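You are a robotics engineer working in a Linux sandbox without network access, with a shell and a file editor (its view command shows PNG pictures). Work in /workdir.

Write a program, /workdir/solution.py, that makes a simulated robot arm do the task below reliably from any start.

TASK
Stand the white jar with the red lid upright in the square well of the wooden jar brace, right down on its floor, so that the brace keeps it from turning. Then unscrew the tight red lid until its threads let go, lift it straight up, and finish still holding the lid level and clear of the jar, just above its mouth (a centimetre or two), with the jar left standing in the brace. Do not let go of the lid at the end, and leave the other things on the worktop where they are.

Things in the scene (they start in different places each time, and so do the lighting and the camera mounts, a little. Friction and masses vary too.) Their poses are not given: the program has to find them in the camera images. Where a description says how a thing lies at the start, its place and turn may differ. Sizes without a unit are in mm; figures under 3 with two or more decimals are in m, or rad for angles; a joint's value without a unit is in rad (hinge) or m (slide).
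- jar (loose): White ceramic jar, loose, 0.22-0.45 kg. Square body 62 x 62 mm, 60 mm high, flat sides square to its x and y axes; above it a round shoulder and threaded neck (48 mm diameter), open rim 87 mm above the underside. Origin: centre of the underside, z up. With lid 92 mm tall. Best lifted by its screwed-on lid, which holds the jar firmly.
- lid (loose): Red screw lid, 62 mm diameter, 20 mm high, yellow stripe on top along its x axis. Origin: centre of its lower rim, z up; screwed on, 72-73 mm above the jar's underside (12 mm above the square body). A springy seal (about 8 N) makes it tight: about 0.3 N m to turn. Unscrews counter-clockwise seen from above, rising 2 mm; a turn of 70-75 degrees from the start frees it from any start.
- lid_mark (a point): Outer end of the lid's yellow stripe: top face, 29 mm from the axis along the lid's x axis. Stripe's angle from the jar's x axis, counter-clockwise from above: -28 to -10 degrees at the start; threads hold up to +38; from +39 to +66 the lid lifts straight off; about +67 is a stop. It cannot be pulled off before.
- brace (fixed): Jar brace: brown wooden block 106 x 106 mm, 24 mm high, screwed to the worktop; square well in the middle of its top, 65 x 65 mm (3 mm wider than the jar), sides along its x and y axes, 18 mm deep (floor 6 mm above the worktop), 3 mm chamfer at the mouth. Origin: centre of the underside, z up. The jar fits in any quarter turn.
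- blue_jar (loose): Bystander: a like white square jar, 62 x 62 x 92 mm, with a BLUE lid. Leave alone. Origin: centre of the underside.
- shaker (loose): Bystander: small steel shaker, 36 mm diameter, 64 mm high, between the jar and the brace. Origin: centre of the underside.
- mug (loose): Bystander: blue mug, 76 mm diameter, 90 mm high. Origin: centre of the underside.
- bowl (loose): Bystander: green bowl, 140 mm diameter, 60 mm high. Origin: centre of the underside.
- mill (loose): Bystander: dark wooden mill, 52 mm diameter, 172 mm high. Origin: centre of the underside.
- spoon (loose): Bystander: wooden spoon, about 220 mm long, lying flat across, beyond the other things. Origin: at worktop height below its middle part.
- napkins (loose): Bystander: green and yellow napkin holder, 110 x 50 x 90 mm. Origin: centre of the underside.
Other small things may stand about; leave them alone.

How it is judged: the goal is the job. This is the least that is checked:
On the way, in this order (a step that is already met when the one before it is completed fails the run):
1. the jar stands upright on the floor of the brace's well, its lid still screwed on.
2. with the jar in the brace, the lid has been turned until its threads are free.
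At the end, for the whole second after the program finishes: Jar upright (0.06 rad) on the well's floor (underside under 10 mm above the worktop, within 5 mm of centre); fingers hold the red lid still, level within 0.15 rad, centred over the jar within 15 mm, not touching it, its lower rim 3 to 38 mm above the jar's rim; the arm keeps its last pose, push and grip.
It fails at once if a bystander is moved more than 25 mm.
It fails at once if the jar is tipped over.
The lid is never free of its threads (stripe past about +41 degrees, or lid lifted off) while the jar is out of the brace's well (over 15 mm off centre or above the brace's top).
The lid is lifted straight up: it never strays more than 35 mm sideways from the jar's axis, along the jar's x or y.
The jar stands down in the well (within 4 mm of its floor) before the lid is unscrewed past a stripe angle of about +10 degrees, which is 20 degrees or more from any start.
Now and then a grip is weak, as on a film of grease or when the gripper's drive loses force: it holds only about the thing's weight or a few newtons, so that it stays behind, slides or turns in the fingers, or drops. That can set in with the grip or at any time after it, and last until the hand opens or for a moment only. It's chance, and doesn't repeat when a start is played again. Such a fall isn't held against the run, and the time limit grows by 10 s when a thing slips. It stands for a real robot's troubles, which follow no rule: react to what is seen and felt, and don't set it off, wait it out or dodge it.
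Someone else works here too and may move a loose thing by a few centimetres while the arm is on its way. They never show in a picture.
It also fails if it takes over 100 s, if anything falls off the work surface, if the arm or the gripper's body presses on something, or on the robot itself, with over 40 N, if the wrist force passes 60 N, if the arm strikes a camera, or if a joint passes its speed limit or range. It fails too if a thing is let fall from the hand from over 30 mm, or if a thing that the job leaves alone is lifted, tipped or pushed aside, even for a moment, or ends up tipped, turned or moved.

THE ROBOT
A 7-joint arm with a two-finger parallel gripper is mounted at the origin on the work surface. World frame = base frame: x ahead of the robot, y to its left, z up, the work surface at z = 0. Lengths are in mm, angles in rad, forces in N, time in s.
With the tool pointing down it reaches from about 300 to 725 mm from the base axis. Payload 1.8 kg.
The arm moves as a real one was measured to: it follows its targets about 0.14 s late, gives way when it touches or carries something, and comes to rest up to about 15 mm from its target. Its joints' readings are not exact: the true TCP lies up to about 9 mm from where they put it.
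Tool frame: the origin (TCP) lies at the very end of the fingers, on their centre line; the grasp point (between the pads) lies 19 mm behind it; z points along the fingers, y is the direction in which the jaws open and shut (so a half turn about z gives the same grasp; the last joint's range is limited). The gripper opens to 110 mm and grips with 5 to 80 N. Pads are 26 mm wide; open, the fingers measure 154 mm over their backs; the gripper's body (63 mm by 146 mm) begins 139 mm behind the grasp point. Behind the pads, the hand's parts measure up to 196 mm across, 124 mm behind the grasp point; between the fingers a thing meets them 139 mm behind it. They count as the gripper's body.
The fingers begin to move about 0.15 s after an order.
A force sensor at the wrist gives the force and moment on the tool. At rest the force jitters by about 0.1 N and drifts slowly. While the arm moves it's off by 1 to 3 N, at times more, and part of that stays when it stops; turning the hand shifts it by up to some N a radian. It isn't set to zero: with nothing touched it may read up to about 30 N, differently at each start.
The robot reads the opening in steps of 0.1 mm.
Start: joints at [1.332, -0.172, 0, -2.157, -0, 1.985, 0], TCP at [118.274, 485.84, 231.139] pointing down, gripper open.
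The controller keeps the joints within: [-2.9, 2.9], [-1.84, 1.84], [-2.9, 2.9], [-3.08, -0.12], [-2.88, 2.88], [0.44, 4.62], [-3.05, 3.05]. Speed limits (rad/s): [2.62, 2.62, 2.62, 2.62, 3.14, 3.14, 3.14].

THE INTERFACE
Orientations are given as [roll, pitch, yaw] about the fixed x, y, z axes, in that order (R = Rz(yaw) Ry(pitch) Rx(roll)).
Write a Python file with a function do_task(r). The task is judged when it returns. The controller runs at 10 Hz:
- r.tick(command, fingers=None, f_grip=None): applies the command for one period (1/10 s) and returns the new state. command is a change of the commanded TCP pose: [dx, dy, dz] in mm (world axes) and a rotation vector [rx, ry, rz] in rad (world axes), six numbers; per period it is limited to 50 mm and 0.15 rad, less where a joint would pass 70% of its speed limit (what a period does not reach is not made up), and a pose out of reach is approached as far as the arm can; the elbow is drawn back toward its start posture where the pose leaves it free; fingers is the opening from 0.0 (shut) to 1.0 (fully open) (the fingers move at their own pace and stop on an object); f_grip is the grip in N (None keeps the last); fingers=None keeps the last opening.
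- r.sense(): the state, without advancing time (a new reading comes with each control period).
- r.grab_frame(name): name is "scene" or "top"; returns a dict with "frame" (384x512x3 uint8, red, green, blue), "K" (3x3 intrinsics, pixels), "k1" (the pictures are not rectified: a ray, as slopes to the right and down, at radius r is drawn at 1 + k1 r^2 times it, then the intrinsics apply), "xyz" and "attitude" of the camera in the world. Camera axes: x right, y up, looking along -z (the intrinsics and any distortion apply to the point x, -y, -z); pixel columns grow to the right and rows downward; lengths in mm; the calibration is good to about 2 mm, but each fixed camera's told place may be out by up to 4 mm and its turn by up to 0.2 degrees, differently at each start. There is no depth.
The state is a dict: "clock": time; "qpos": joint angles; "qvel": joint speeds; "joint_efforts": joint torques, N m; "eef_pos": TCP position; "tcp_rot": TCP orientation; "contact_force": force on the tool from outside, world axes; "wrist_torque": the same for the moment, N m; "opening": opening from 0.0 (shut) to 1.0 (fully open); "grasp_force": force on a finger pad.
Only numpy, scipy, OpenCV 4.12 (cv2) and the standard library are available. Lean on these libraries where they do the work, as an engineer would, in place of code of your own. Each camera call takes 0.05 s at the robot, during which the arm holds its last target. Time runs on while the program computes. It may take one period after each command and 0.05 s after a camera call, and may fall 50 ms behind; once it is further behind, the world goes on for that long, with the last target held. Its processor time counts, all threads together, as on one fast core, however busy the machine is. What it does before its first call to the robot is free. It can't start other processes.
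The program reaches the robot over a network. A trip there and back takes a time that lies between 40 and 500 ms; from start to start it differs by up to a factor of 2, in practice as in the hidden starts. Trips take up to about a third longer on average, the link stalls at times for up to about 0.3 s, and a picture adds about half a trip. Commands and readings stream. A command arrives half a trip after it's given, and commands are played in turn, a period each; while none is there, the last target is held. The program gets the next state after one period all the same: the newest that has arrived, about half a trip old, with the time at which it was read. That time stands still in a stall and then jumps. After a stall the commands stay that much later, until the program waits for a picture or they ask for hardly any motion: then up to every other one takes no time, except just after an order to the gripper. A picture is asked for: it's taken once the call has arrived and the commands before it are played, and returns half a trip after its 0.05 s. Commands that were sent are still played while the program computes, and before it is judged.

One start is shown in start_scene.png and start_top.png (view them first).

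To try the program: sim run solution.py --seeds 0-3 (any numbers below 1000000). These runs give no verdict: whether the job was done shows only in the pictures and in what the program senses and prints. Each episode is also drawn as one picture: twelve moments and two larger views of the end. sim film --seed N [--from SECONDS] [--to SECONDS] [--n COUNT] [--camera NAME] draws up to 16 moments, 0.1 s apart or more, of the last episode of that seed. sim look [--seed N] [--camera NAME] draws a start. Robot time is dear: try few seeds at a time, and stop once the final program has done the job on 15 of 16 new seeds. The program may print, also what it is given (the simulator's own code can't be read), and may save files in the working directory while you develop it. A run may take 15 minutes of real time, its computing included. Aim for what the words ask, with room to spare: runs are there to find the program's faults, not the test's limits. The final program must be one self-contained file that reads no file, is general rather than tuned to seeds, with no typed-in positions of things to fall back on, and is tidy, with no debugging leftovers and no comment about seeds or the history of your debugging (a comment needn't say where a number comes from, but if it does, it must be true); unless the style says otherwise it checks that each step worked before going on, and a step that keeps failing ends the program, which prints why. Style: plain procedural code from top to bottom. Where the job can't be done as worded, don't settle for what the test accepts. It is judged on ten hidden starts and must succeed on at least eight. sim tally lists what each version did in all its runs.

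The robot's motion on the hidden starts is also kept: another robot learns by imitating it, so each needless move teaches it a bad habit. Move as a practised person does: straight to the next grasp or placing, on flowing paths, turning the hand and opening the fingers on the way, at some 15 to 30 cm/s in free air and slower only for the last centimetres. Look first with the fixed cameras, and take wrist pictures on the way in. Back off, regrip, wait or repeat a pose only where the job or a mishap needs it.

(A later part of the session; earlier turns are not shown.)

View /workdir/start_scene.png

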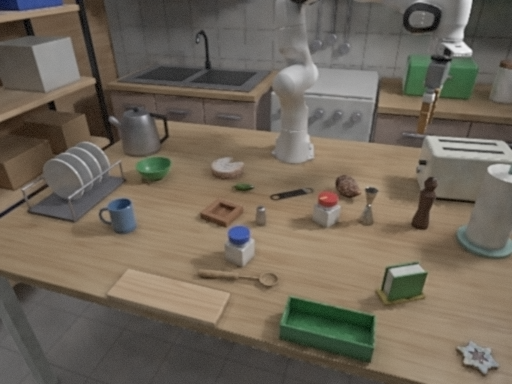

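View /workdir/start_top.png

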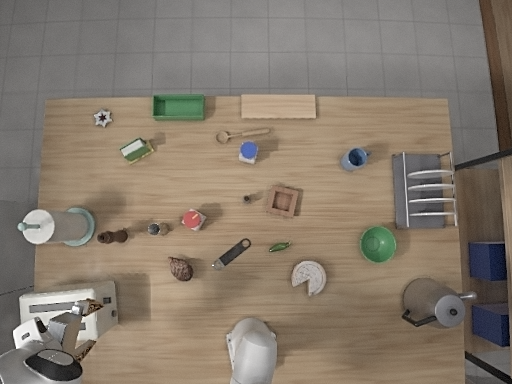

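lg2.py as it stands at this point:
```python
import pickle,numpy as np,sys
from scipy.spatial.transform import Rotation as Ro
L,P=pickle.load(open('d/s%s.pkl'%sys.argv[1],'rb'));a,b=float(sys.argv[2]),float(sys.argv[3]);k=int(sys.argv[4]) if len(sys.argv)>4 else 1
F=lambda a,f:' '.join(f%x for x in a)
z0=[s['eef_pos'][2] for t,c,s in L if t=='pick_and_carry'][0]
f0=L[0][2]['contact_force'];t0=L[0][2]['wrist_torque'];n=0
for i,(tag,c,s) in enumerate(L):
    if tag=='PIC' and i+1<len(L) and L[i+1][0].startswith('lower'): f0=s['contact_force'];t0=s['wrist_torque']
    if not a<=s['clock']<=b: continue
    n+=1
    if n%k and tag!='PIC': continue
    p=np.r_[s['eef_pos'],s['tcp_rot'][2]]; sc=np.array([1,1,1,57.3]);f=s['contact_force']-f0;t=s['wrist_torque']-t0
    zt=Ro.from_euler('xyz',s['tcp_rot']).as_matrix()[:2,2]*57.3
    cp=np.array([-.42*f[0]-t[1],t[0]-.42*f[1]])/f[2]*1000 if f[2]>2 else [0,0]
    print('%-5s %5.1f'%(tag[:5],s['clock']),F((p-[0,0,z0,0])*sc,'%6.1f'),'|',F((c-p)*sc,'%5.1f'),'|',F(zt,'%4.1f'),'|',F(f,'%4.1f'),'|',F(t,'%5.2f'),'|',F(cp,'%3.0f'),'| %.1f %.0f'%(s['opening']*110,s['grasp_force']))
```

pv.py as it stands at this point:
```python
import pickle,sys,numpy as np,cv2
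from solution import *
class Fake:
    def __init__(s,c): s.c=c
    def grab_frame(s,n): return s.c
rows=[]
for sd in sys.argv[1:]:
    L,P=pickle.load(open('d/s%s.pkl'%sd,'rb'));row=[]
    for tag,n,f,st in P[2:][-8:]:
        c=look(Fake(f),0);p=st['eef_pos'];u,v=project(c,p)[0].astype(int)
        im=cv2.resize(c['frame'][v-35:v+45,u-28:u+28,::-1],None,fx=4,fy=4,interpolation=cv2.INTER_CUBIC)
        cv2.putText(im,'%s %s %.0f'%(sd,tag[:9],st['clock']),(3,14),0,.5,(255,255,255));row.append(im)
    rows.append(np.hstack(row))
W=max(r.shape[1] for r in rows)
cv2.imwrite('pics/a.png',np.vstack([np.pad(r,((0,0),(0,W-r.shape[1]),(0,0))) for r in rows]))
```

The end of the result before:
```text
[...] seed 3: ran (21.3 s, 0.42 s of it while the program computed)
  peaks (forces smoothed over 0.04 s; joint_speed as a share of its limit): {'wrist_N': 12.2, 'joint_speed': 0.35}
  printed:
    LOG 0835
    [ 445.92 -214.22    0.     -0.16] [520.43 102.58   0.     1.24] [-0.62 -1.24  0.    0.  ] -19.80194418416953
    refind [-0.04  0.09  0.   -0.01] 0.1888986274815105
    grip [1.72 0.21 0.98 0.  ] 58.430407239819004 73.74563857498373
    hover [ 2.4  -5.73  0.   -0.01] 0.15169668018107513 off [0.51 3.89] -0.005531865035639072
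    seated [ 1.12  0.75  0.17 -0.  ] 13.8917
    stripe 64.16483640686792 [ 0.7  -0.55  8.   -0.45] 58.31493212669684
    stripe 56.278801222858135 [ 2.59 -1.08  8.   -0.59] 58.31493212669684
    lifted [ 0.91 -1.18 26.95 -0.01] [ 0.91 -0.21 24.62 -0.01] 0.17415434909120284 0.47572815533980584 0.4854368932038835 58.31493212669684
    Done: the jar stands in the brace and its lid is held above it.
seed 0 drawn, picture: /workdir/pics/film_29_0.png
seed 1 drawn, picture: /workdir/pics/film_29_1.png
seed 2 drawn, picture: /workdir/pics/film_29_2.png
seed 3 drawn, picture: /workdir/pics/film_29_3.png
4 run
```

```bash
cd /workdir; for s in "0 10 17 2" "0 19 23.2 2" "1 11 21 2" "3 11 21 2"; do echo $s; python3 lg2.py $s; done; python3 pv.py 0 1 2 3
```

View /workdir/pics/a.png

```text
0 10 17 2
PIC    10.3  496.5  -64.2   49.1  -18.3 |   4.6   1.8   6.9   0.3 | -1.1 -1.0 |  0.0  0.0  0.0 |  0.00  0.00  0.00 |   0   0 | 57.6 70
lower  10.5  496.5  -64.1   49.1  -18.3 |   7.6   4.3   3.9   1.5 | -1.1 -1.0 |  0.2  0.1  0.1 |  0.01 -0.00 -0.00 |   0   0 | 57.6 70
lower  10.6  496.5  -63.9   49.1  -18.3 |   9.2   4.0  -2.1   1.4 | -1.1 -1.0 |  0.0  0.2  0.2 |  0.01  0.01  0.01 |   0   0 | 57.6 70
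lower  10.9  498.0  -61.9   48.9  -17.5 |   7.6   1.7  -7.9   0.6 | -1.0 -0.9 | -0.3 -0.1  0.3 |  0.01  0.03  0.01 |   0   0 | 57.6 70
lower  11.1  500.1  -60.2   45.1  -17.2 |   6.7  -0.3  -8.8   0.4 | -0.9 -0.9 |  0.4  0.3  0.2 |  0.01  0.02 -0.00 |   0   0 | 57.6 70
lower  11.3  501.1  -60.8   38.6  -17.1 |   5.4  -0.3  -5.7   0.3 | -0.9 -0.9 | -0.3  0.1  0.3 | -0.01  0.01  0.00 |   0   0 | 57.6 70
lower  11.5  501.6  -61.3   32.9  -17.0 |   4.4   0.5  -3.4   0.2 | -1.0 -0.9 | -0.1  0.0 -0.9 |  0.01  0.03  0.00 |   0   0 | 57.6 70
lower  11.7  502.0  -62.1   29.5  -17.1 |   4.0   1.2  -3.4   0.2 | -1.0 -0.9 | -0.1 -0.2  0.4 |  0.00  0.00 -0.00 |   0   0 | 57.6 70
lower  11.9  501.7  -62.3   26.4  -17.1 |   3.8   1.6  -3.7   0.2 | -1.0 -0.9 | -0.3 -0.3 -0.1 | -0.01  0.01 -0.00 |   0   0 | 57.6 70
lower  12.1  501.3  -61.9   23.9  -17.1 |   4.2   1.4  -4.6   0.2 | -1.0 -0.9 | -0.9 -0.1  3.0 | -0.09  0.34 -0.02 |   6 -22 | 57.6 70
lower  12.3  501.4  -61.9   23.8  -17.1 |   3.4   3.1  -5.4   0.2 | -1.0 -0.9 | -1.7  0.3  4.8 | -0.03  0.60 -0.03 |  21 -34 | 57.6 70
lower  12.5  501.3  -61.8   23.5  -17.1 |   0.6   5.9  -4.4   0.2 | -1.0 -0.9 | -2.7  0.5  7.5 | -0.08  0.87 -0.04 |  36 -40 | 57.6 70
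lower  12.7  501.2  -61.5   23.3  -17.1 |  -2.5   8.9  -2.0   0.2 | -1.0 -0.9 | -2.6 -0.1  8.2 | -0.30  0.97 -0.05 |  18 -32 | 57.6 70
lower  12.9  500.8  -60.5   22.7  -17.0 |  -5.3  11.1   1.3   0.1 | -1.0 -0.9 | -2.9 -0.7  8.8 | -0.61  0.95 -0.07 |  31 -36 | 57.6 70
lower  13.1  500.3  -59.1   22.2  -16.8 |  -8.0  11.8   4.8  -0.0 | -1.1 -0.8 | -1.8 -1.6  8.1 | -0.94  0.75 -0.08 |   2 -33 | 57.6 70
lower  13.3  499.9  -58.1   22.1  -16.7 |  -9.9  13.7   7.1  -0.1 | -0.9 -0.8 | -1.0 -3.0  5.1 | -1.41  0.26 -0.10 |  28 -33 | 57.6 70
lower  13.5  499.3  -56.5   22.5  -16.6 | -11.3  13.2   6.9  -0.3 | -0.7 -0.8 | -0.2 -2.4  4.1 | -1.13 -0.18 -0.07 |  67 -33 | 57.6 70
lower  13.7  498.4  -52.5   23.2  -16.1 | -10.9   9.0   5.4   1.9 | -0.6 -0.8 |  0.7 -1.6  2.6 | -0.69 -0.30 -0.03 |  -4  -1 | 57.6 70
lower  13.8  496.4  -49.0   23.1  -15.8 |  -8.8   5.7   4.1   0.9 | -0.6 -0.8 |  0.7 -1.2  2.5 | -0.53 -0.39 -0.02 |  47 -12 | 57.6 70
lower  14.1  494.7  -46.7   22.8  -15.2 |  -7.2   4.3   3.4  -2.9 | -0.6 -0.7 |  0.7 -0.7  3.2 | -0.68 -0.31 -0.04 |   3 -118 | 57.6 70
lower  14.3  493.5  -46.4   21.5  -14.8 |  -6.1   4.0   2.6  -4.5 | -0.6 -0.7 |  0.8 -0.8  3.1 | -0.40 -0.21  0.03 | -42 -20 | 57.6 70
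lower  14.5  493.5  -46.6   21.3  -16.0 |  -6.0   4.1   1.7  -3.0 | -0.6 -0.7 |  0.7 -0.5  3.6 | -0.24 -0.20  0.07 | -31  -9 | 57.6 70
lower  14.7  493.3  -46.2   21.2  -17.5 |  -4.2   3.8   1.5   1.5 | -0.6 -0.7 | -0.1 -0.7  5.0 | -0.20  0.01  0.10 |   2  19 | 57.6 70
lower  14.9  493.3  -46.2   21.2  -17.9 |  -4.0   3.6   2.0   3.9 | -0.6 -0.7 | -0.3 -0.8  5.6 | -0.24  0.10  0.10 |   5  16 | 57.6 70
lower  15.1  493.5  -46.2   21.2  -17.1 |  -5.0   2.5   2.9   1.4 | -0.6 -0.7 | -0.3 -1.0  5.5 | -0.46  0.07 -0.04 |  10  -6 | 57.6 70
lower  15.3  493.9  -46.3   21.2  -15.3 |  -6.5   3.7   3.2  -3.6 | -0.5 -0.7 |  0.3 -1.1  3.9 | -0.46 -0.12 -0.03 |   2   5 | 57.6 70
lower  15.4  494.0  -46.5   21.2  -15.0 |  -6.5   2.5   2.8  -4.5 | -0.5 -0.7 |  0.8 -0.0  3.8 | -0.10 -0.21 -0.03 | -35 -23 | 57.6 70
lower  15.7  493.9  -46.5   21.1  -16.5 |  -5.5   1.5   2.7  -0.3 | -0.5 -0.6 |  0.3 -0.9  5.1 | -0.07  0.16  0.03 | -58  62 | 57.6 70
lower  15.9  493.4  -46.1   21.1  -17.9 |  -2.6  -0.9   3.3   3.7 | -0.5 -0.6 | -0.3  0.0  5.3 |  0.05  0.11  0.04 |   1   8 | 57.6 70
lower  16.1  493.4  -46.2   21.1  -17.5 |  -2.6  -0.8   4.0   2.5 | -0.5 -0.6 |  0.4 -0.3  4.9 |  0.00 -0.02 -0.03 | -35  26 | 57.6 70
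lower  16.3  493.7  -46.7   21.2  -15.4 |  -1.3  -1.0   3.7  -2.8 | -0.5 -0.6 |  1.0  0.2  2.7 |  0.20 -0.30 -0.03 | -45  49 | 57.6 70
lower  16.4  493.8  -46.8   21.2  -14.9 |   0.7  -1.5   2.3  -4.8 | -0.5 -0.6 |  0.6  0.6  2.3 |  0.24 -0.33 -0.03 |  27 -12 | 57.6 70
lower  16.6  493.7  -47.3   21.2  -15.7 |   0.4   0.6   0.5  -1.9 | -0.4 -0.5 |  0.9  0.8  1.0 |  0.24 -0.27  0.00 |   0   0 | 57.6 70
lower  16.9  493.6  -48.4   21.2  -17.8 |   0.5   1.7  -2.9   0.2 | -0.4 -0.5 |  1.2  0.5  0.4 |  0.12 -0.31 -0.01 |   0   0 | 57.6 70
0 19 23.2 2
PIC    19.2  504.1  -59.7   41.1  -17.3 |   1.4  -0.7  13.8   0.4 | -0.5 -0.5 |  0.0  0.0  0.0 |  0.00  0.00  0.00 |   0   0 | 57.6 70
lower  19.4  504.1  -59.7   41.1  -17.3 |  -1.6  -3.7  10.8   0.3 | -0.5 -0.5 | -0.3  0.2 -0.3 |  0.00 -0.01 -0.01 |   0   0 | 57.6 70
lower  19.6  504.1  -59.7   41.1  -17.3 |  -2.3  -3.8   4.8   0.3 | -0.5 -0.5 |  0.0  0.1  0.1 |  0.01 -0.01 -0.01 |   0   0 | 57.6 70
lower  19.8  503.9  -61.3   41.1  -17.3 |  -2.1  -2.0   3.2   0.4 | -0.5 -0.5 | -0.4  0.0  0.1 |  0.01 -0.00 -0.01 |   0   0 | 57.6 70
lower  19.9  502.4  -63.1   40.1  -17.4 |  -2.6  -0.7   2.6   0.4 | -0.6 -0.5 | -0.2 -0.1  0.5 | -0.02 -0.02 -0.01 |   0   0 | 57.6 70
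lower  20.1  499.7  -62.9   38.0  -17.4 |   1.0  -0.4   1.3   0.4 | -0.9 -0.4 |  0.2 -0.2  0.5 |  0.01 -0.04 -0.01 |   0   0 | 57.6 70
lower  20.4  497.7  -62.9   36.2  -17.4 |   4.6  -0.7   0.6   0.4 | -1.1 -0.4 | -0.4  0.1  0.1 | -0.01 -0.03 -0.01 |   0   0 | 57.6 70
lower  20.5  497.1  -62.6   34.7  -17.4 |   6.2  -1.0   0.5   0.4 | -1.1 -0.4 |  0.2  0.1  0.2 | -0.01 -0.04 -0.01 |   0   0 | 57.6 70
lower  20.7  497.5  -62.3   33.2  -17.3 |   7.3  -1.4   0.3   0.3 | -1.0 -0.4 | -0.4  0.2 -0.2 |  0.01 -0.03 -0.01 |   0   0 | 57.6 70
lower  21.0  498.2  -62.5   31.2  -17.4 |   7.4  -1.5   0.7   0.3 | -0.9 -0.4 |  0.0  0.0  0.2 |  0.00 -0.03 -0.01 |   0   0 | 57.6 70
lower  21.1  498.7  -62.6   29.6  -17.3 |   7.4  -1.4   0.7   0.3 | -0.9 -0.4 |  0.1  0.5  0.1 |  0.01 -0.03 -0.01 |   0   0 | 57.6 70
lower  21.3  499.3  -62.7   27.6  -17.3 |   7.5  -1.3   0.3   0.3 | -0.9 -0.4 |  0.2  0.3  0.3 |  0.01 -0.03 -0.01 |   0   0 | 57.6 70
lower  21.5  499.7  -62.9   26.1  -17.4 |   7.4  -1.2  -1.6   0.3 | -0.9 -0.5 | -0.3  0.2  0.3 |  0.00 -0.03 -0.00 |   0   0 | 57.6 70
lower  21.8  500.4  -62.9   24.0  -17.3 |   6.9  -1.1  -2.9   0.3 | -0.9 -0.5 | -0.1  0.9  0.2 |  0.02 -0.03 -0.01 |   0   0 | 57.6 70
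lower  21.9  500.9  -63.0   21.4  -17.3 |   6.5  -0.9  -3.7   0.2 | -0.9 -0.5 | -0.2  0.5  1.1 | -0.01  0.05 -0.01 |   0   0 | 57.6 70
lower  22.1  501.1  -63.2   17.5  -17.4 |   6.2  -0.6  -3.2   0.2 | -1.0 -0.5 | -0.7  0.2  0.1 | -0.03  0.14 -0.02 |   0   0 | 57.6 70
lower  22.4  501.3  -63.4   14.3  -17.4 |   6.1  -0.4  -6.0   0.2 | -1.1 -0.5 | -0.9  0.6  0.6 | -0.05  0.20 -0.02 |   0   0 | 57.6 70
lower  22.6  501.3  -63.4   11.8  -17.4 |   6.0  -0.3  -9.5   0.3 | -1.2 -0.5 | -0.8 -0.1  0.2 | -0.06  0.18 -0.02 |   0   0 | 57.6 70
lower  22.7  501.3  -63.4    9.9  -17.4 |   6.0  -0.3 -13.6   0.2 | -1.2 -0.5 | -1.2  0.2  1.4 | -0.07  0.25 -0.03 |   0   0 | 57.6 70
lower  23.0  501.0  -63.0    6.2  -17.3 |   6.3  -0.8 -15.9   0.2 | -1.2 -0.5 | -3.8  0.5  8.2 | -0.20  1.13 -0.08 |  56 -50 | 57.6 70
turn_  23.2  501.0  -63.1    6.1  -17.3 |   3.6  -0.4 -15.8   2.4 | -1.1 -0.5 | -4.2  0.7  9.9 |  0.02  1.32 -0.08 |  43 -28 | 57.6 70
1 11 21 2
PIC    11.7  589.8  183.5   44.2  -42.7 |   6.5  -0.4  11.8   0.8 | -1.2  0.2 |  0.0  0.0  0.0 |  0.00  0.00  0.00 |   0   0 | 58.3 70
lower  11.9  589.9  183.2   44.2  -42.7 |   8.0  -1.3   5.8  -0.7 | -1.2  0.2 | -0.2 -0.1  0.1 | -0.01 -0.00 -0.00 |   0   0 | 58.3 70
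lower  12.2  589.9  183.2   44.2  -42.7 |   7.9  -1.1  -0.2  -0.7 | -1.2  0.2 | -0.1  0.0 -0.2 | -0.01 -0.00  0.01 |   0   0 | 58.3 70
lower  12.4  591.3  181.0   43.8  -42.9 |   7.0   1.0  -3.3  -1.2 | -1.1  0.1 | -0.3 -0.2  0.0 | -0.02  0.00  0.00 |   0   0 | 58.3 70
lower  12.6  593.1  179.7   40.0  -43.0 |   4.3   3.8  -1.9  -1.5 | -1.0  0.0 |  0.1  0.1  0.6 | -0.02  0.01  0.00 |   0   0 | 58.3 70
lower  12.8  594.0  180.1   33.9  -43.0 |   2.0   4.2   2.6  -1.7 | -1.1 -0.1 | -0.3  0.0  0.3 |  0.04  0.02  0.00 |   0   0 | 58.3 70
lower  12.9  594.5  179.9   31.0  -43.2 |   0.9   4.8   3.9  -2.0 | -1.0 -0.1 |  0.3  0.1  0.5 |  0.01 -0.00  0.00 |   0   0 | 58.3 70
lower  13.1  594.1  180.6   28.9  -43.5 |   0.0   5.3   4.4  -1.9 | -1.0 -0.2 |  0.0  0.5  0.3 |  0.03  0.02  0.00 |   0   0 | 58.3 70
lower  13.4  593.2  181.5   27.0  -43.8 |   0.4   4.5   4.6  -1.6 | -1.0 -0.4 |  0.2  0.4  0.4 |  0.04  0.02  0.01 |   0   0 | 58.3 70
lower  13.6  592.4  181.7   25.3  -44.2 |   0.9   4.8   4.8  -1.3 | -0.9 -0.5 | -0.5 -0.1  0.0 |  0.04  0.00  0.01 |   0   0 | 58.3 70
lower  13.8  591.8  182.2   23.9  -44.2 |   1.1   4.8   2.7  -1.2 | -0.9 -0.5 |  0.2  0.2  0.3 |  0.05 -0.06  0.01 |   0   0 | 58.3 70
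lower  14.0  591.8  182.0   22.7  -44.3 |   0.9   5.0   0.5  -1.1 | -0.8 -0.6 | -0.0  0.3 -0.1 |  0.06 -0.05  0.01 |   0   0 | 58.3 70
lower  14.1  591.6  182.0   21.5  -44.3 |   0.7   5.7  -1.7  -1.1 | -0.7 -0.6 |  0.1  0.2  0.3 |  0.03 -0.08  0.03 |   0   0 | 58.3 70
lower  14.4  591.5  182.2   18.0  -44.3 |   0.6   5.9  -1.5  -1.1 | -0.6 -0.7 |  0.0  0.1  0.4 |  0.05 -0.10  0.01 |   0   0 | 58.3 70
lower  14.6  591.4  182.2   14.1  -44.2 |   0.7   5.8  -3.6  -1.2 | -0.6 -0.7 | -0.0  0.5  0.0 |  0.03 -0.12  0.03 |   0   0 | 58.3 70
lower  14.8  591.4  182.6   11.7  -44.2 |   0.7   5.5  -7.3  -1.2 | -0.6 -0.7 |  0.7 -0.1  0.1 |  0.02 -0.13  0.03 |   0   0 | 58.3 70
lower  15.0  591.4  182.9    8.3  -44.2 |   0.7   5.1  -9.9  -1.2 | -0.6 -0.7 |  0.2 -0.1  0.7 |  0.04 -0.14  0.02 |   0   0 | 58.3 70
turn_  15.2  591.3  183.5    6.8  -44.2 |   0.6   3.5 -11.3  -0.2 | -0.5 -0.7 | -1.0 -0.0  5.5 | -0.10  0.43 -0.00 |  -5 -16 | 58.3 70
turn_  15.4  591.3  184.1    6.3  -44.2 |   0.3   1.4 -10.7   5.1 | -0.5 -0.7 | -1.1 -0.1  8.7 | -0.16  0.67 -0.03 | -22 -14 | 58.3 70
turn_  15.5  591.4  184.6    5.8  -44.2 |   0.1   0.4  -9.7  16.3 | -0.4 -0.7 | -2.2 -0.0 11.5 | -0.26  0.94 -0.04 |  -0 -21 | 58.3 70
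turn_  15.8  591.4  184.6    5.8  -43.2 |   0.0   0.2  -9.1  28.2 | -0.4 -0.7 | -2.5 -0.0 11.4 | -0.23  0.99 -0.10 |   7 -19 | 58.3 70
turn_  16.0  591.8  184.7    5.9  -37.3 |  -0.3  -0.0  -8.6  35.0 | -0.3 -0.6 | -2.4 -0.9 13.1 | -0.34  0.89 -0.10 |  10   2 | 58.3 70
turn_  16.2  592.1  185.1    6.0  -25.7 |  -0.4  -0.4  -8.2  36.1 | -0.3 -0.5 | -4.1  0.2 13.1 | -0.45  1.13 -0.11 |  45 -41 | 58.3 70
turn_  16.3  591.3  185.2    5.5  -15.5 |   0.4  -0.2  -7.2  38.3 | -0.4 -0.3 | -4.4 -2.0 13.9 | -0.84  1.42 -0.15 |  30  -1 | 58.3 70
turn_  16.6  591.7  184.4    5.8   -0.8 |  -0.1   0.5  -7.1  32.1 | -0.4 -0.1 | -2.7 -1.5 12.8 | -0.78  1.03 -0.13 |   8 -12 | 58.3 70
turn_  16.8  592.0  184.0    6.2   11.3 |  -0.4   0.7  -7.4  22.3 | -0.4 -0.2 | -3.1 -3.0 13.4 | -1.01  1.24 -0.14 |   4  17 | 58.3 70
turn_  16.9  592.5  183.0    6.5   22.0 |  -0.7   1.3  -7.7  11.7 | -0.3 -0.2 | -2.8 -3.3 14.2 | -1.07  1.14 -0.11 |   4  21 | 58.3 70
PIC    17.7  592.7  182.8    6.7   32.7 |  -0.7   1.2  -7.8   1.0 | -0.3 -0.2 | -2.0 -2.4 12.4 | -0.85  0.89 -0.12 |  -4  14 | 58.3 70
lift_  17.9  592.7  182.8    6.7   32.7 |  -0.7   1.2  -6.0   1.0 | -0.3 -0.2 | -1.8 -2.3 12.6 | -0.80  0.88 -0.11 |  -9  13 | 58.3 70
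lift_  18.1  592.7  182.8    6.7   32.7 |  -0.7   1.2   1.1   1.0 | -0.3 -0.2 | -1.8 -2.4 12.6 | -0.80  0.88 -0.10 | -10  15 | 58.3 70
lift_  18.3  592.7  182.8    6.7   32.8 |  -0.7   1.2  10.1   1.0 | -0.3 -0.2 | -1.8 -2.1 12.4 | -0.70  0.88 -0.11 |  -9  15 | 58.3 70
lift_  18.5  593.4  182.7    8.1   32.9 |  -1.3   1.4  17.7   0.9 | -0.2 -0.2 | -2.1 -1.4 10.9 | -0.47  0.83 -0.09 |   4  11 | 58.3 70
lift_  18.7  593.9  182.6   10.0   33.0 |  -2.3   1.5  24.7   0.7 | -0.0 -0.2 | -0.3 -1.3  5.2 | -0.27  0.63 -0.05 | -94  53 | 58.3 70
lift_  18.9  593.2  182.4   10.3   33.2 |  -1.7   1.7  30.9   0.6 | -0.1 -0.4 |  0.3 -0.9  3.2 | -0.07  0.33 -0.04 | -140  97 | 58.3 70
lift_  19.1  593.3  182.4   14.9   33.3 |  -1.9   1.9  27.7   0.5 | -0.0 -0.5 |  0.1  0.1  3.0 |  0.07  0.31 -0.03 | -123  12 | 58.3 70
lift_  19.3  594.4  182.2   25.6   33.3 |  -3.3   2.2  17.0   0.4 |  0.2 -0.6 |  1.0 -0.9  4.0 | -0.03  0.18 -0.03 | -155  91 | 58.3 70
lift_  19.5  595.1  181.4   33.1   33.3 |  -4.5   3.2   9.6   0.5 |  0.4 -0.6 |  0.5 -0.5  4.3 | -0.04  0.19 -0.03 | -92  43 | 58.3 70
PIC    20.2  594.5  182.1   33.6   33.3 |  -4.0   2.5   9.1   0.4 |  0.4 -0.6 |  0.4 -0.4  3.9 | -0.03  0.19 -0.03 | -97  36 | 58.3 70
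3 11 21 2
PIC    11.1  519.1  102.5   47.5  -33.8 |   4.6  -0.4   8.7  -0.7 | -1.2  0.4 |  0.0  0.0  0.0 |  0.00  0.00  0.00 |   0   0 | 58.3 70
lower  11.3  519.1  102.5   47.5  -33.8 |   2.7   2.6   5.7  -1.2 | -1.2  0.4 | -0.3 -0.3  0.1 | -0.01  0.00  0.00 |   0   0 | 58.3 70
lower  11.5  519.2  102.3   47.5  -33.8 |   2.6   3.2  -0.3  -1.1 | -1.2  0.4 | -0.3 -0.5  0.3 | -0.02  0.01  0.00 |   0   0 | 58.3 70
lower  11.7  519.0  103.5   47.0  -34.0 |   2.7   1.9  -5.8  -0.8 | -1.2  0.4 |  0.2 -0.7  0.2 | -0.02 -0.01 -0.00 |   0   0 | 58.3 70
lower  11.9  517.5  106.0   43.5  -34.1 |   3.4   0.1  -4.8  -0.9 | -1.1  0.4 |  0.1  0.1  0.3 |  0.02  0.03 -0.00 |   0   0 | 58.3 70
lower  12.1  516.7  105.9   37.0  -34.2 |   4.7  -0.4  -1.7  -0.9 | -1.1  0.5 | -0.4 -0.6  0.4 | -0.02  0.00  0.00 |   0   0 | 58.3 70
lower  12.3  516.2  106.0   32.8  -34.2 |   5.5  -0.2  -0.9  -0.7 | -1.2  0.5 | -0.3 -0.0  0.4 | -0.00  0.02 -0.00 |   0   0 | 58.3 70
lower  12.5  516.4  105.9   30.0  -34.3 |   5.4  -0.2  -1.5  -0.7 | -1.1  0.5 | -0.0 -0.3  0.4 | -0.01  0.01 -0.00 |   0   0 | 58.3 70
lower  12.7  516.9  105.7   27.0  -34.3 |   5.1  -0.2  -1.9  -0.6 | -1.1  0.5 | -0.2  0.1  0.4 | -0.01  0.01 -0.00 |   0   0 | 58.3 70
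lower  12.9  517.0  105.9   23.8  -34.3 |   4.8  -0.2  -2.1  -0.6 | -1.1  0.5 | -0.2 -0.1  0.2 | -0.01  0.01 -0.00 |   0   0 | 58.3 70
lower  13.1  517.9  105.7   20.8  -34.3 |   3.6  -0.2  -2.5  -0.6 | -1.0  0.5 | -0.3 -0.1  0.4 | -0.03 -0.02 -0.01 |   0   0 | 58.3 70
lower  13.3  517.9  105.8   17.7  -34.3 |   3.4  -0.3  -4.1  -0.5 | -1.0  0.5 | -0.6 -0.7 -0.2 | -0.03 -0.06 -0.01 |   0   0 | 58.3 70
lower  13.5  517.8  105.8   13.6  -34.3 |   3.4  -0.3  -6.0  -0.5 | -1.0  0.5 |  0.6  0.0  0.3 | -0.03 -0.08 -0.01 |   0   0 | 58.3 70
lower  13.7  517.8  105.8    9.7  -34.3 |   3.5  -0.2  -8.1  -0.5 | -1.0  0.5 | -0.2 -0.3  0.5 | -0.04 -0.07 -0.01 |   0   0 | 58.3 70
lower  13.9  517.9  106.5    6.4  -34.3 |   3.4  -0.9 -10.8  -0.6 | -0.9  0.5 | -1.4 -0.9  5.3 | -0.45  0.55 -0.05 |   5 -11 | 58.3 70
turn_  14.1  517.9  106.4    6.2  -34.3 |   1.9  -0.5 -10.5   2.0 | -0.9  0.5 | -2.3  0.2  8.0 | -0.08  0.74 -0.06 |  29 -22 | 58.3 70
turn_  14.3  518.3  107.6    5.4  -34.2 |   0.7  -1.4  -9.4  10.3 | -0.6  0.5 | -1.8  0.6  9.6 | -0.02  0.81 -0.06 |  -5 -29 | 58.3 70
turn_  14.5  518.5  108.5    4.9  -33.5 |   0.3  -1.5  -8.3  22.1 | -0.5  0.5 | -1.6 -0.2 10.5 | -0.36  0.76 -0.11 |  -8 -25 | 58.3 70
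turn_  14.7  518.8  108.5    5.0  -27.6 |  -0.2  -0.9  -7.9  28.9 | -0.5  0.5 | -2.1 -1.0 10.9 | -0.37  0.69 -0.12 |  18   3 | 58.3 70
turn_  14.9  518.5  108.4    4.7  -16.0 |   0.2  -0.4  -7.1  30.1 | -0.5  0.4 | -5.0 -1.5 14.2 | -0.48  1.67 -0.10 |  30  11 | 58.3 70
turn_  15.1  518.4  108.2    4.7   -4.1 |   0.2  -0.0  -6.5  30.7 | -0.5  0.4 | -4.6 -2.4 14.9 | -0.73  1.44 -0.11 |  32  19 | 58.3 70
turn_  15.3  518.3  107.2    4.8    8.6 |   0.2   0.9  -6.1  28.4 | -0.5  0.2 | -6.0 -3.9 14.6 | -1.40  1.72 -0.15 |  54  15 | 58.3 70
turn_  15.5  518.2  105.9    4.8   21.2 |   0.2   1.6  -6.0  19.9 | -0.5 -0.0 | -3.6 -3.3 14.4 | -1.35  1.39 -0.11 |   9   2 | 58.3 70
turn_  15.7  518.6  105.6    5.1   32.6 |  -0.2   1.1  -6.3   8.8 | -0.5 -0.0 | -1.6 -2.9 13.0 | -1.09  0.80 -0.11 | -10  11 | 58.3 70
PIC    16.2  518.8  105.1    5.3   40.2 |  -0.4   1.3  -6.5   1.2 | -0.4 -0.0 | -2.4 -3.1 13.0 | -1.23  0.80 -0.11 |  15   7 | 58.3 70
turn_  16.5  518.8  105.1    5.3   40.2 |  -0.2   0.7  -6.5  -1.5 | -0.4 -0.0 | -2.6 -3.2 13.0 | -1.24  0.82 -0.12 |  20   9 | 58.3 70
turn_  16.7  518.8  105.1    5.3   40.2 |  -0.2   0.5  -6.7  -6.9 | -0.4 -0.0 | -2.7 -2.5 12.8 | -0.96  0.86 -0.11 |  23   8 | 58.3 70
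turn_  16.9  519.4  105.1    5.4   38.9 |  -0.6   0.2  -7.0  -8.8 | -0.3 -0.0 | -2.4  0.1 11.3 | -0.35  0.72 -0.01 |  25 -32 | 58.3 70
turn_  17.1  520.4  105.2    5.7   35.9 |  -1.2   0.0  -7.3  -6.1 | -0.2  0.0 | -1.5  1.5 11.5 |  0.16  0.49  0.05 |  11 -41 | 58.3 70
PIC    17.7  521.2  105.3    5.9   31.2 |  -1.8  -0.1  -7.4  -1.4 | -0.0 -0.0 | -1.9  0.5 12.3 | -0.05  0.71  0.11 |   8 -20 | 58.3 70
lift_  17.9  521.2  105.3    5.9   31.1 |  -1.8  -0.1  -5.6  -1.4 | -0.0 -0.0 | -2.0  0.5 12.0 | -0.04  0.70  0.13 |  13 -19 | 58.3 70
lift_  18.1  521.2  105.3    5.9   31.1 |  -1.8  -0.1   1.5  -1.4 | -0.0 -0.0 | -2.0  0.3 12.3 | -0.02  0.71  0.13 |  10 -13 | 58.3 70
lift_  18.3  521.3  105.3    6.0   31.1 |  -1.8  -0.1  10.5  -1.4 | -0.0 -0.0 | -1.9  0.6 11.1 | -0.02  0.69  0.13 |   9 -25 | 58.3 70
lift_  18.5  521.6  105.2    6.6   31.1 |  -2.2  -0.0  18.8  -1.4 |  0.1 -0.0 | -1.4  0.7  8.0 | -0.01  0.56  0.07 |   1 -38 | 58.3 70
lift_  18.7  521.3  104.9    9.5   31.0 |  -2.1   0.4  24.8  -1.3 |  0.1 -0.1 | -1.1  1.3  3.0 |  0.28  0.35 -0.02 |  35 -82 | 58.3 70
lift_  18.9  520.0  103.8   12.7   30.9 |  -0.5   1.7  27.9  -1.1 | -0.2 -0.2 | -0.7  0.7  2.9 |  0.09  0.30 -0.02 |  -2 -76 | 58.3 70
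lift_  19.1  520.3  103.2   20.8   30.8 |  -0.4   2.9  21.1  -1.1 | -0.2 -0.2 | -0.4 -0.2  3.0 | -0.01  0.14 -0.02 |   5  32 | 58.3 70
lift_  19.3  522.1  102.9   29.5   30.7 |  -2.3   3.7  12.4  -1.0 |  0.0 -0.2 | -0.2 -0.4  4.1 | -0.00  0.14 -0.02 | -10  44 | 58.3 70
PIC    19.9  522.2  104.2   32.8   30.8 |  -2.5   2.7   9.0  -1.1 |  0.1 -0.2 | -0.0 -0.0  3.6 |  0.01  0.14 -0.02 | -37   5 | 58.3 70
```

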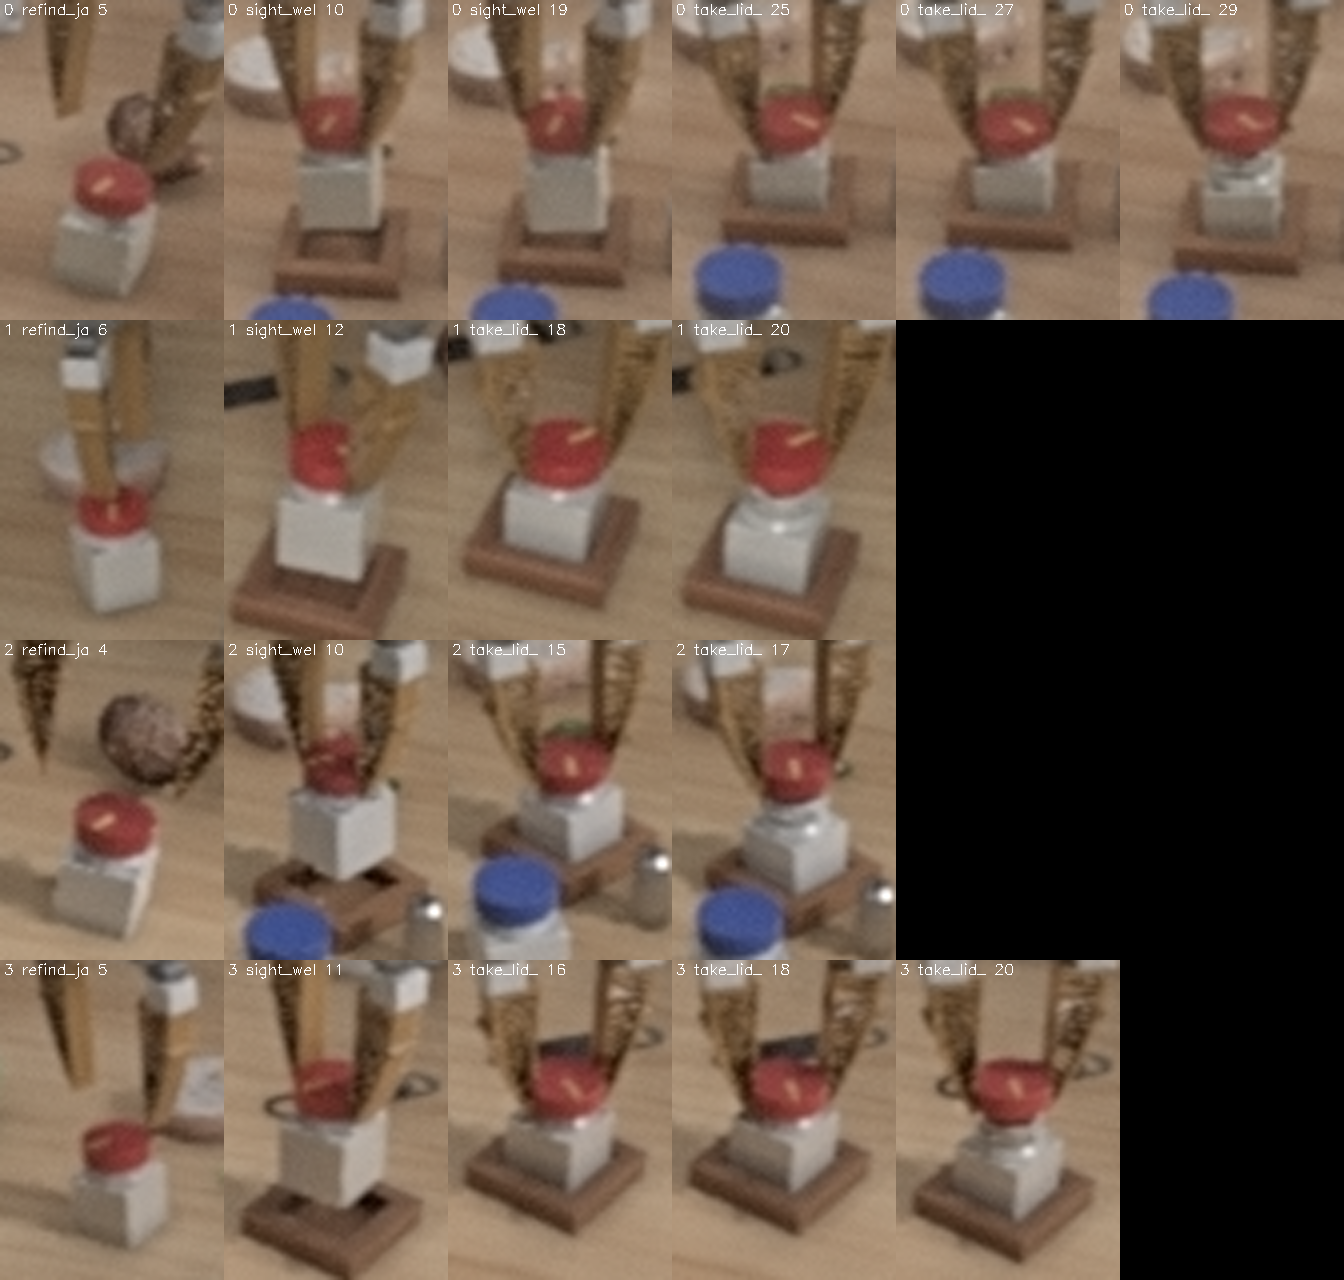

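```bash
cd /workdir; sim film --seed 0 --from 12.3 --to 17 --n 4 --camera scene; python3 -c "
import cv2,glob,os
f=max(glob.glob('pics/film*'),key=os.path.getmtime);print(f,cv2.imread(f).shape)"
```

```text
picture: /workdir/pics/part_0_0.png
pics/film_29_3.png (1125, 1200, 3)
```

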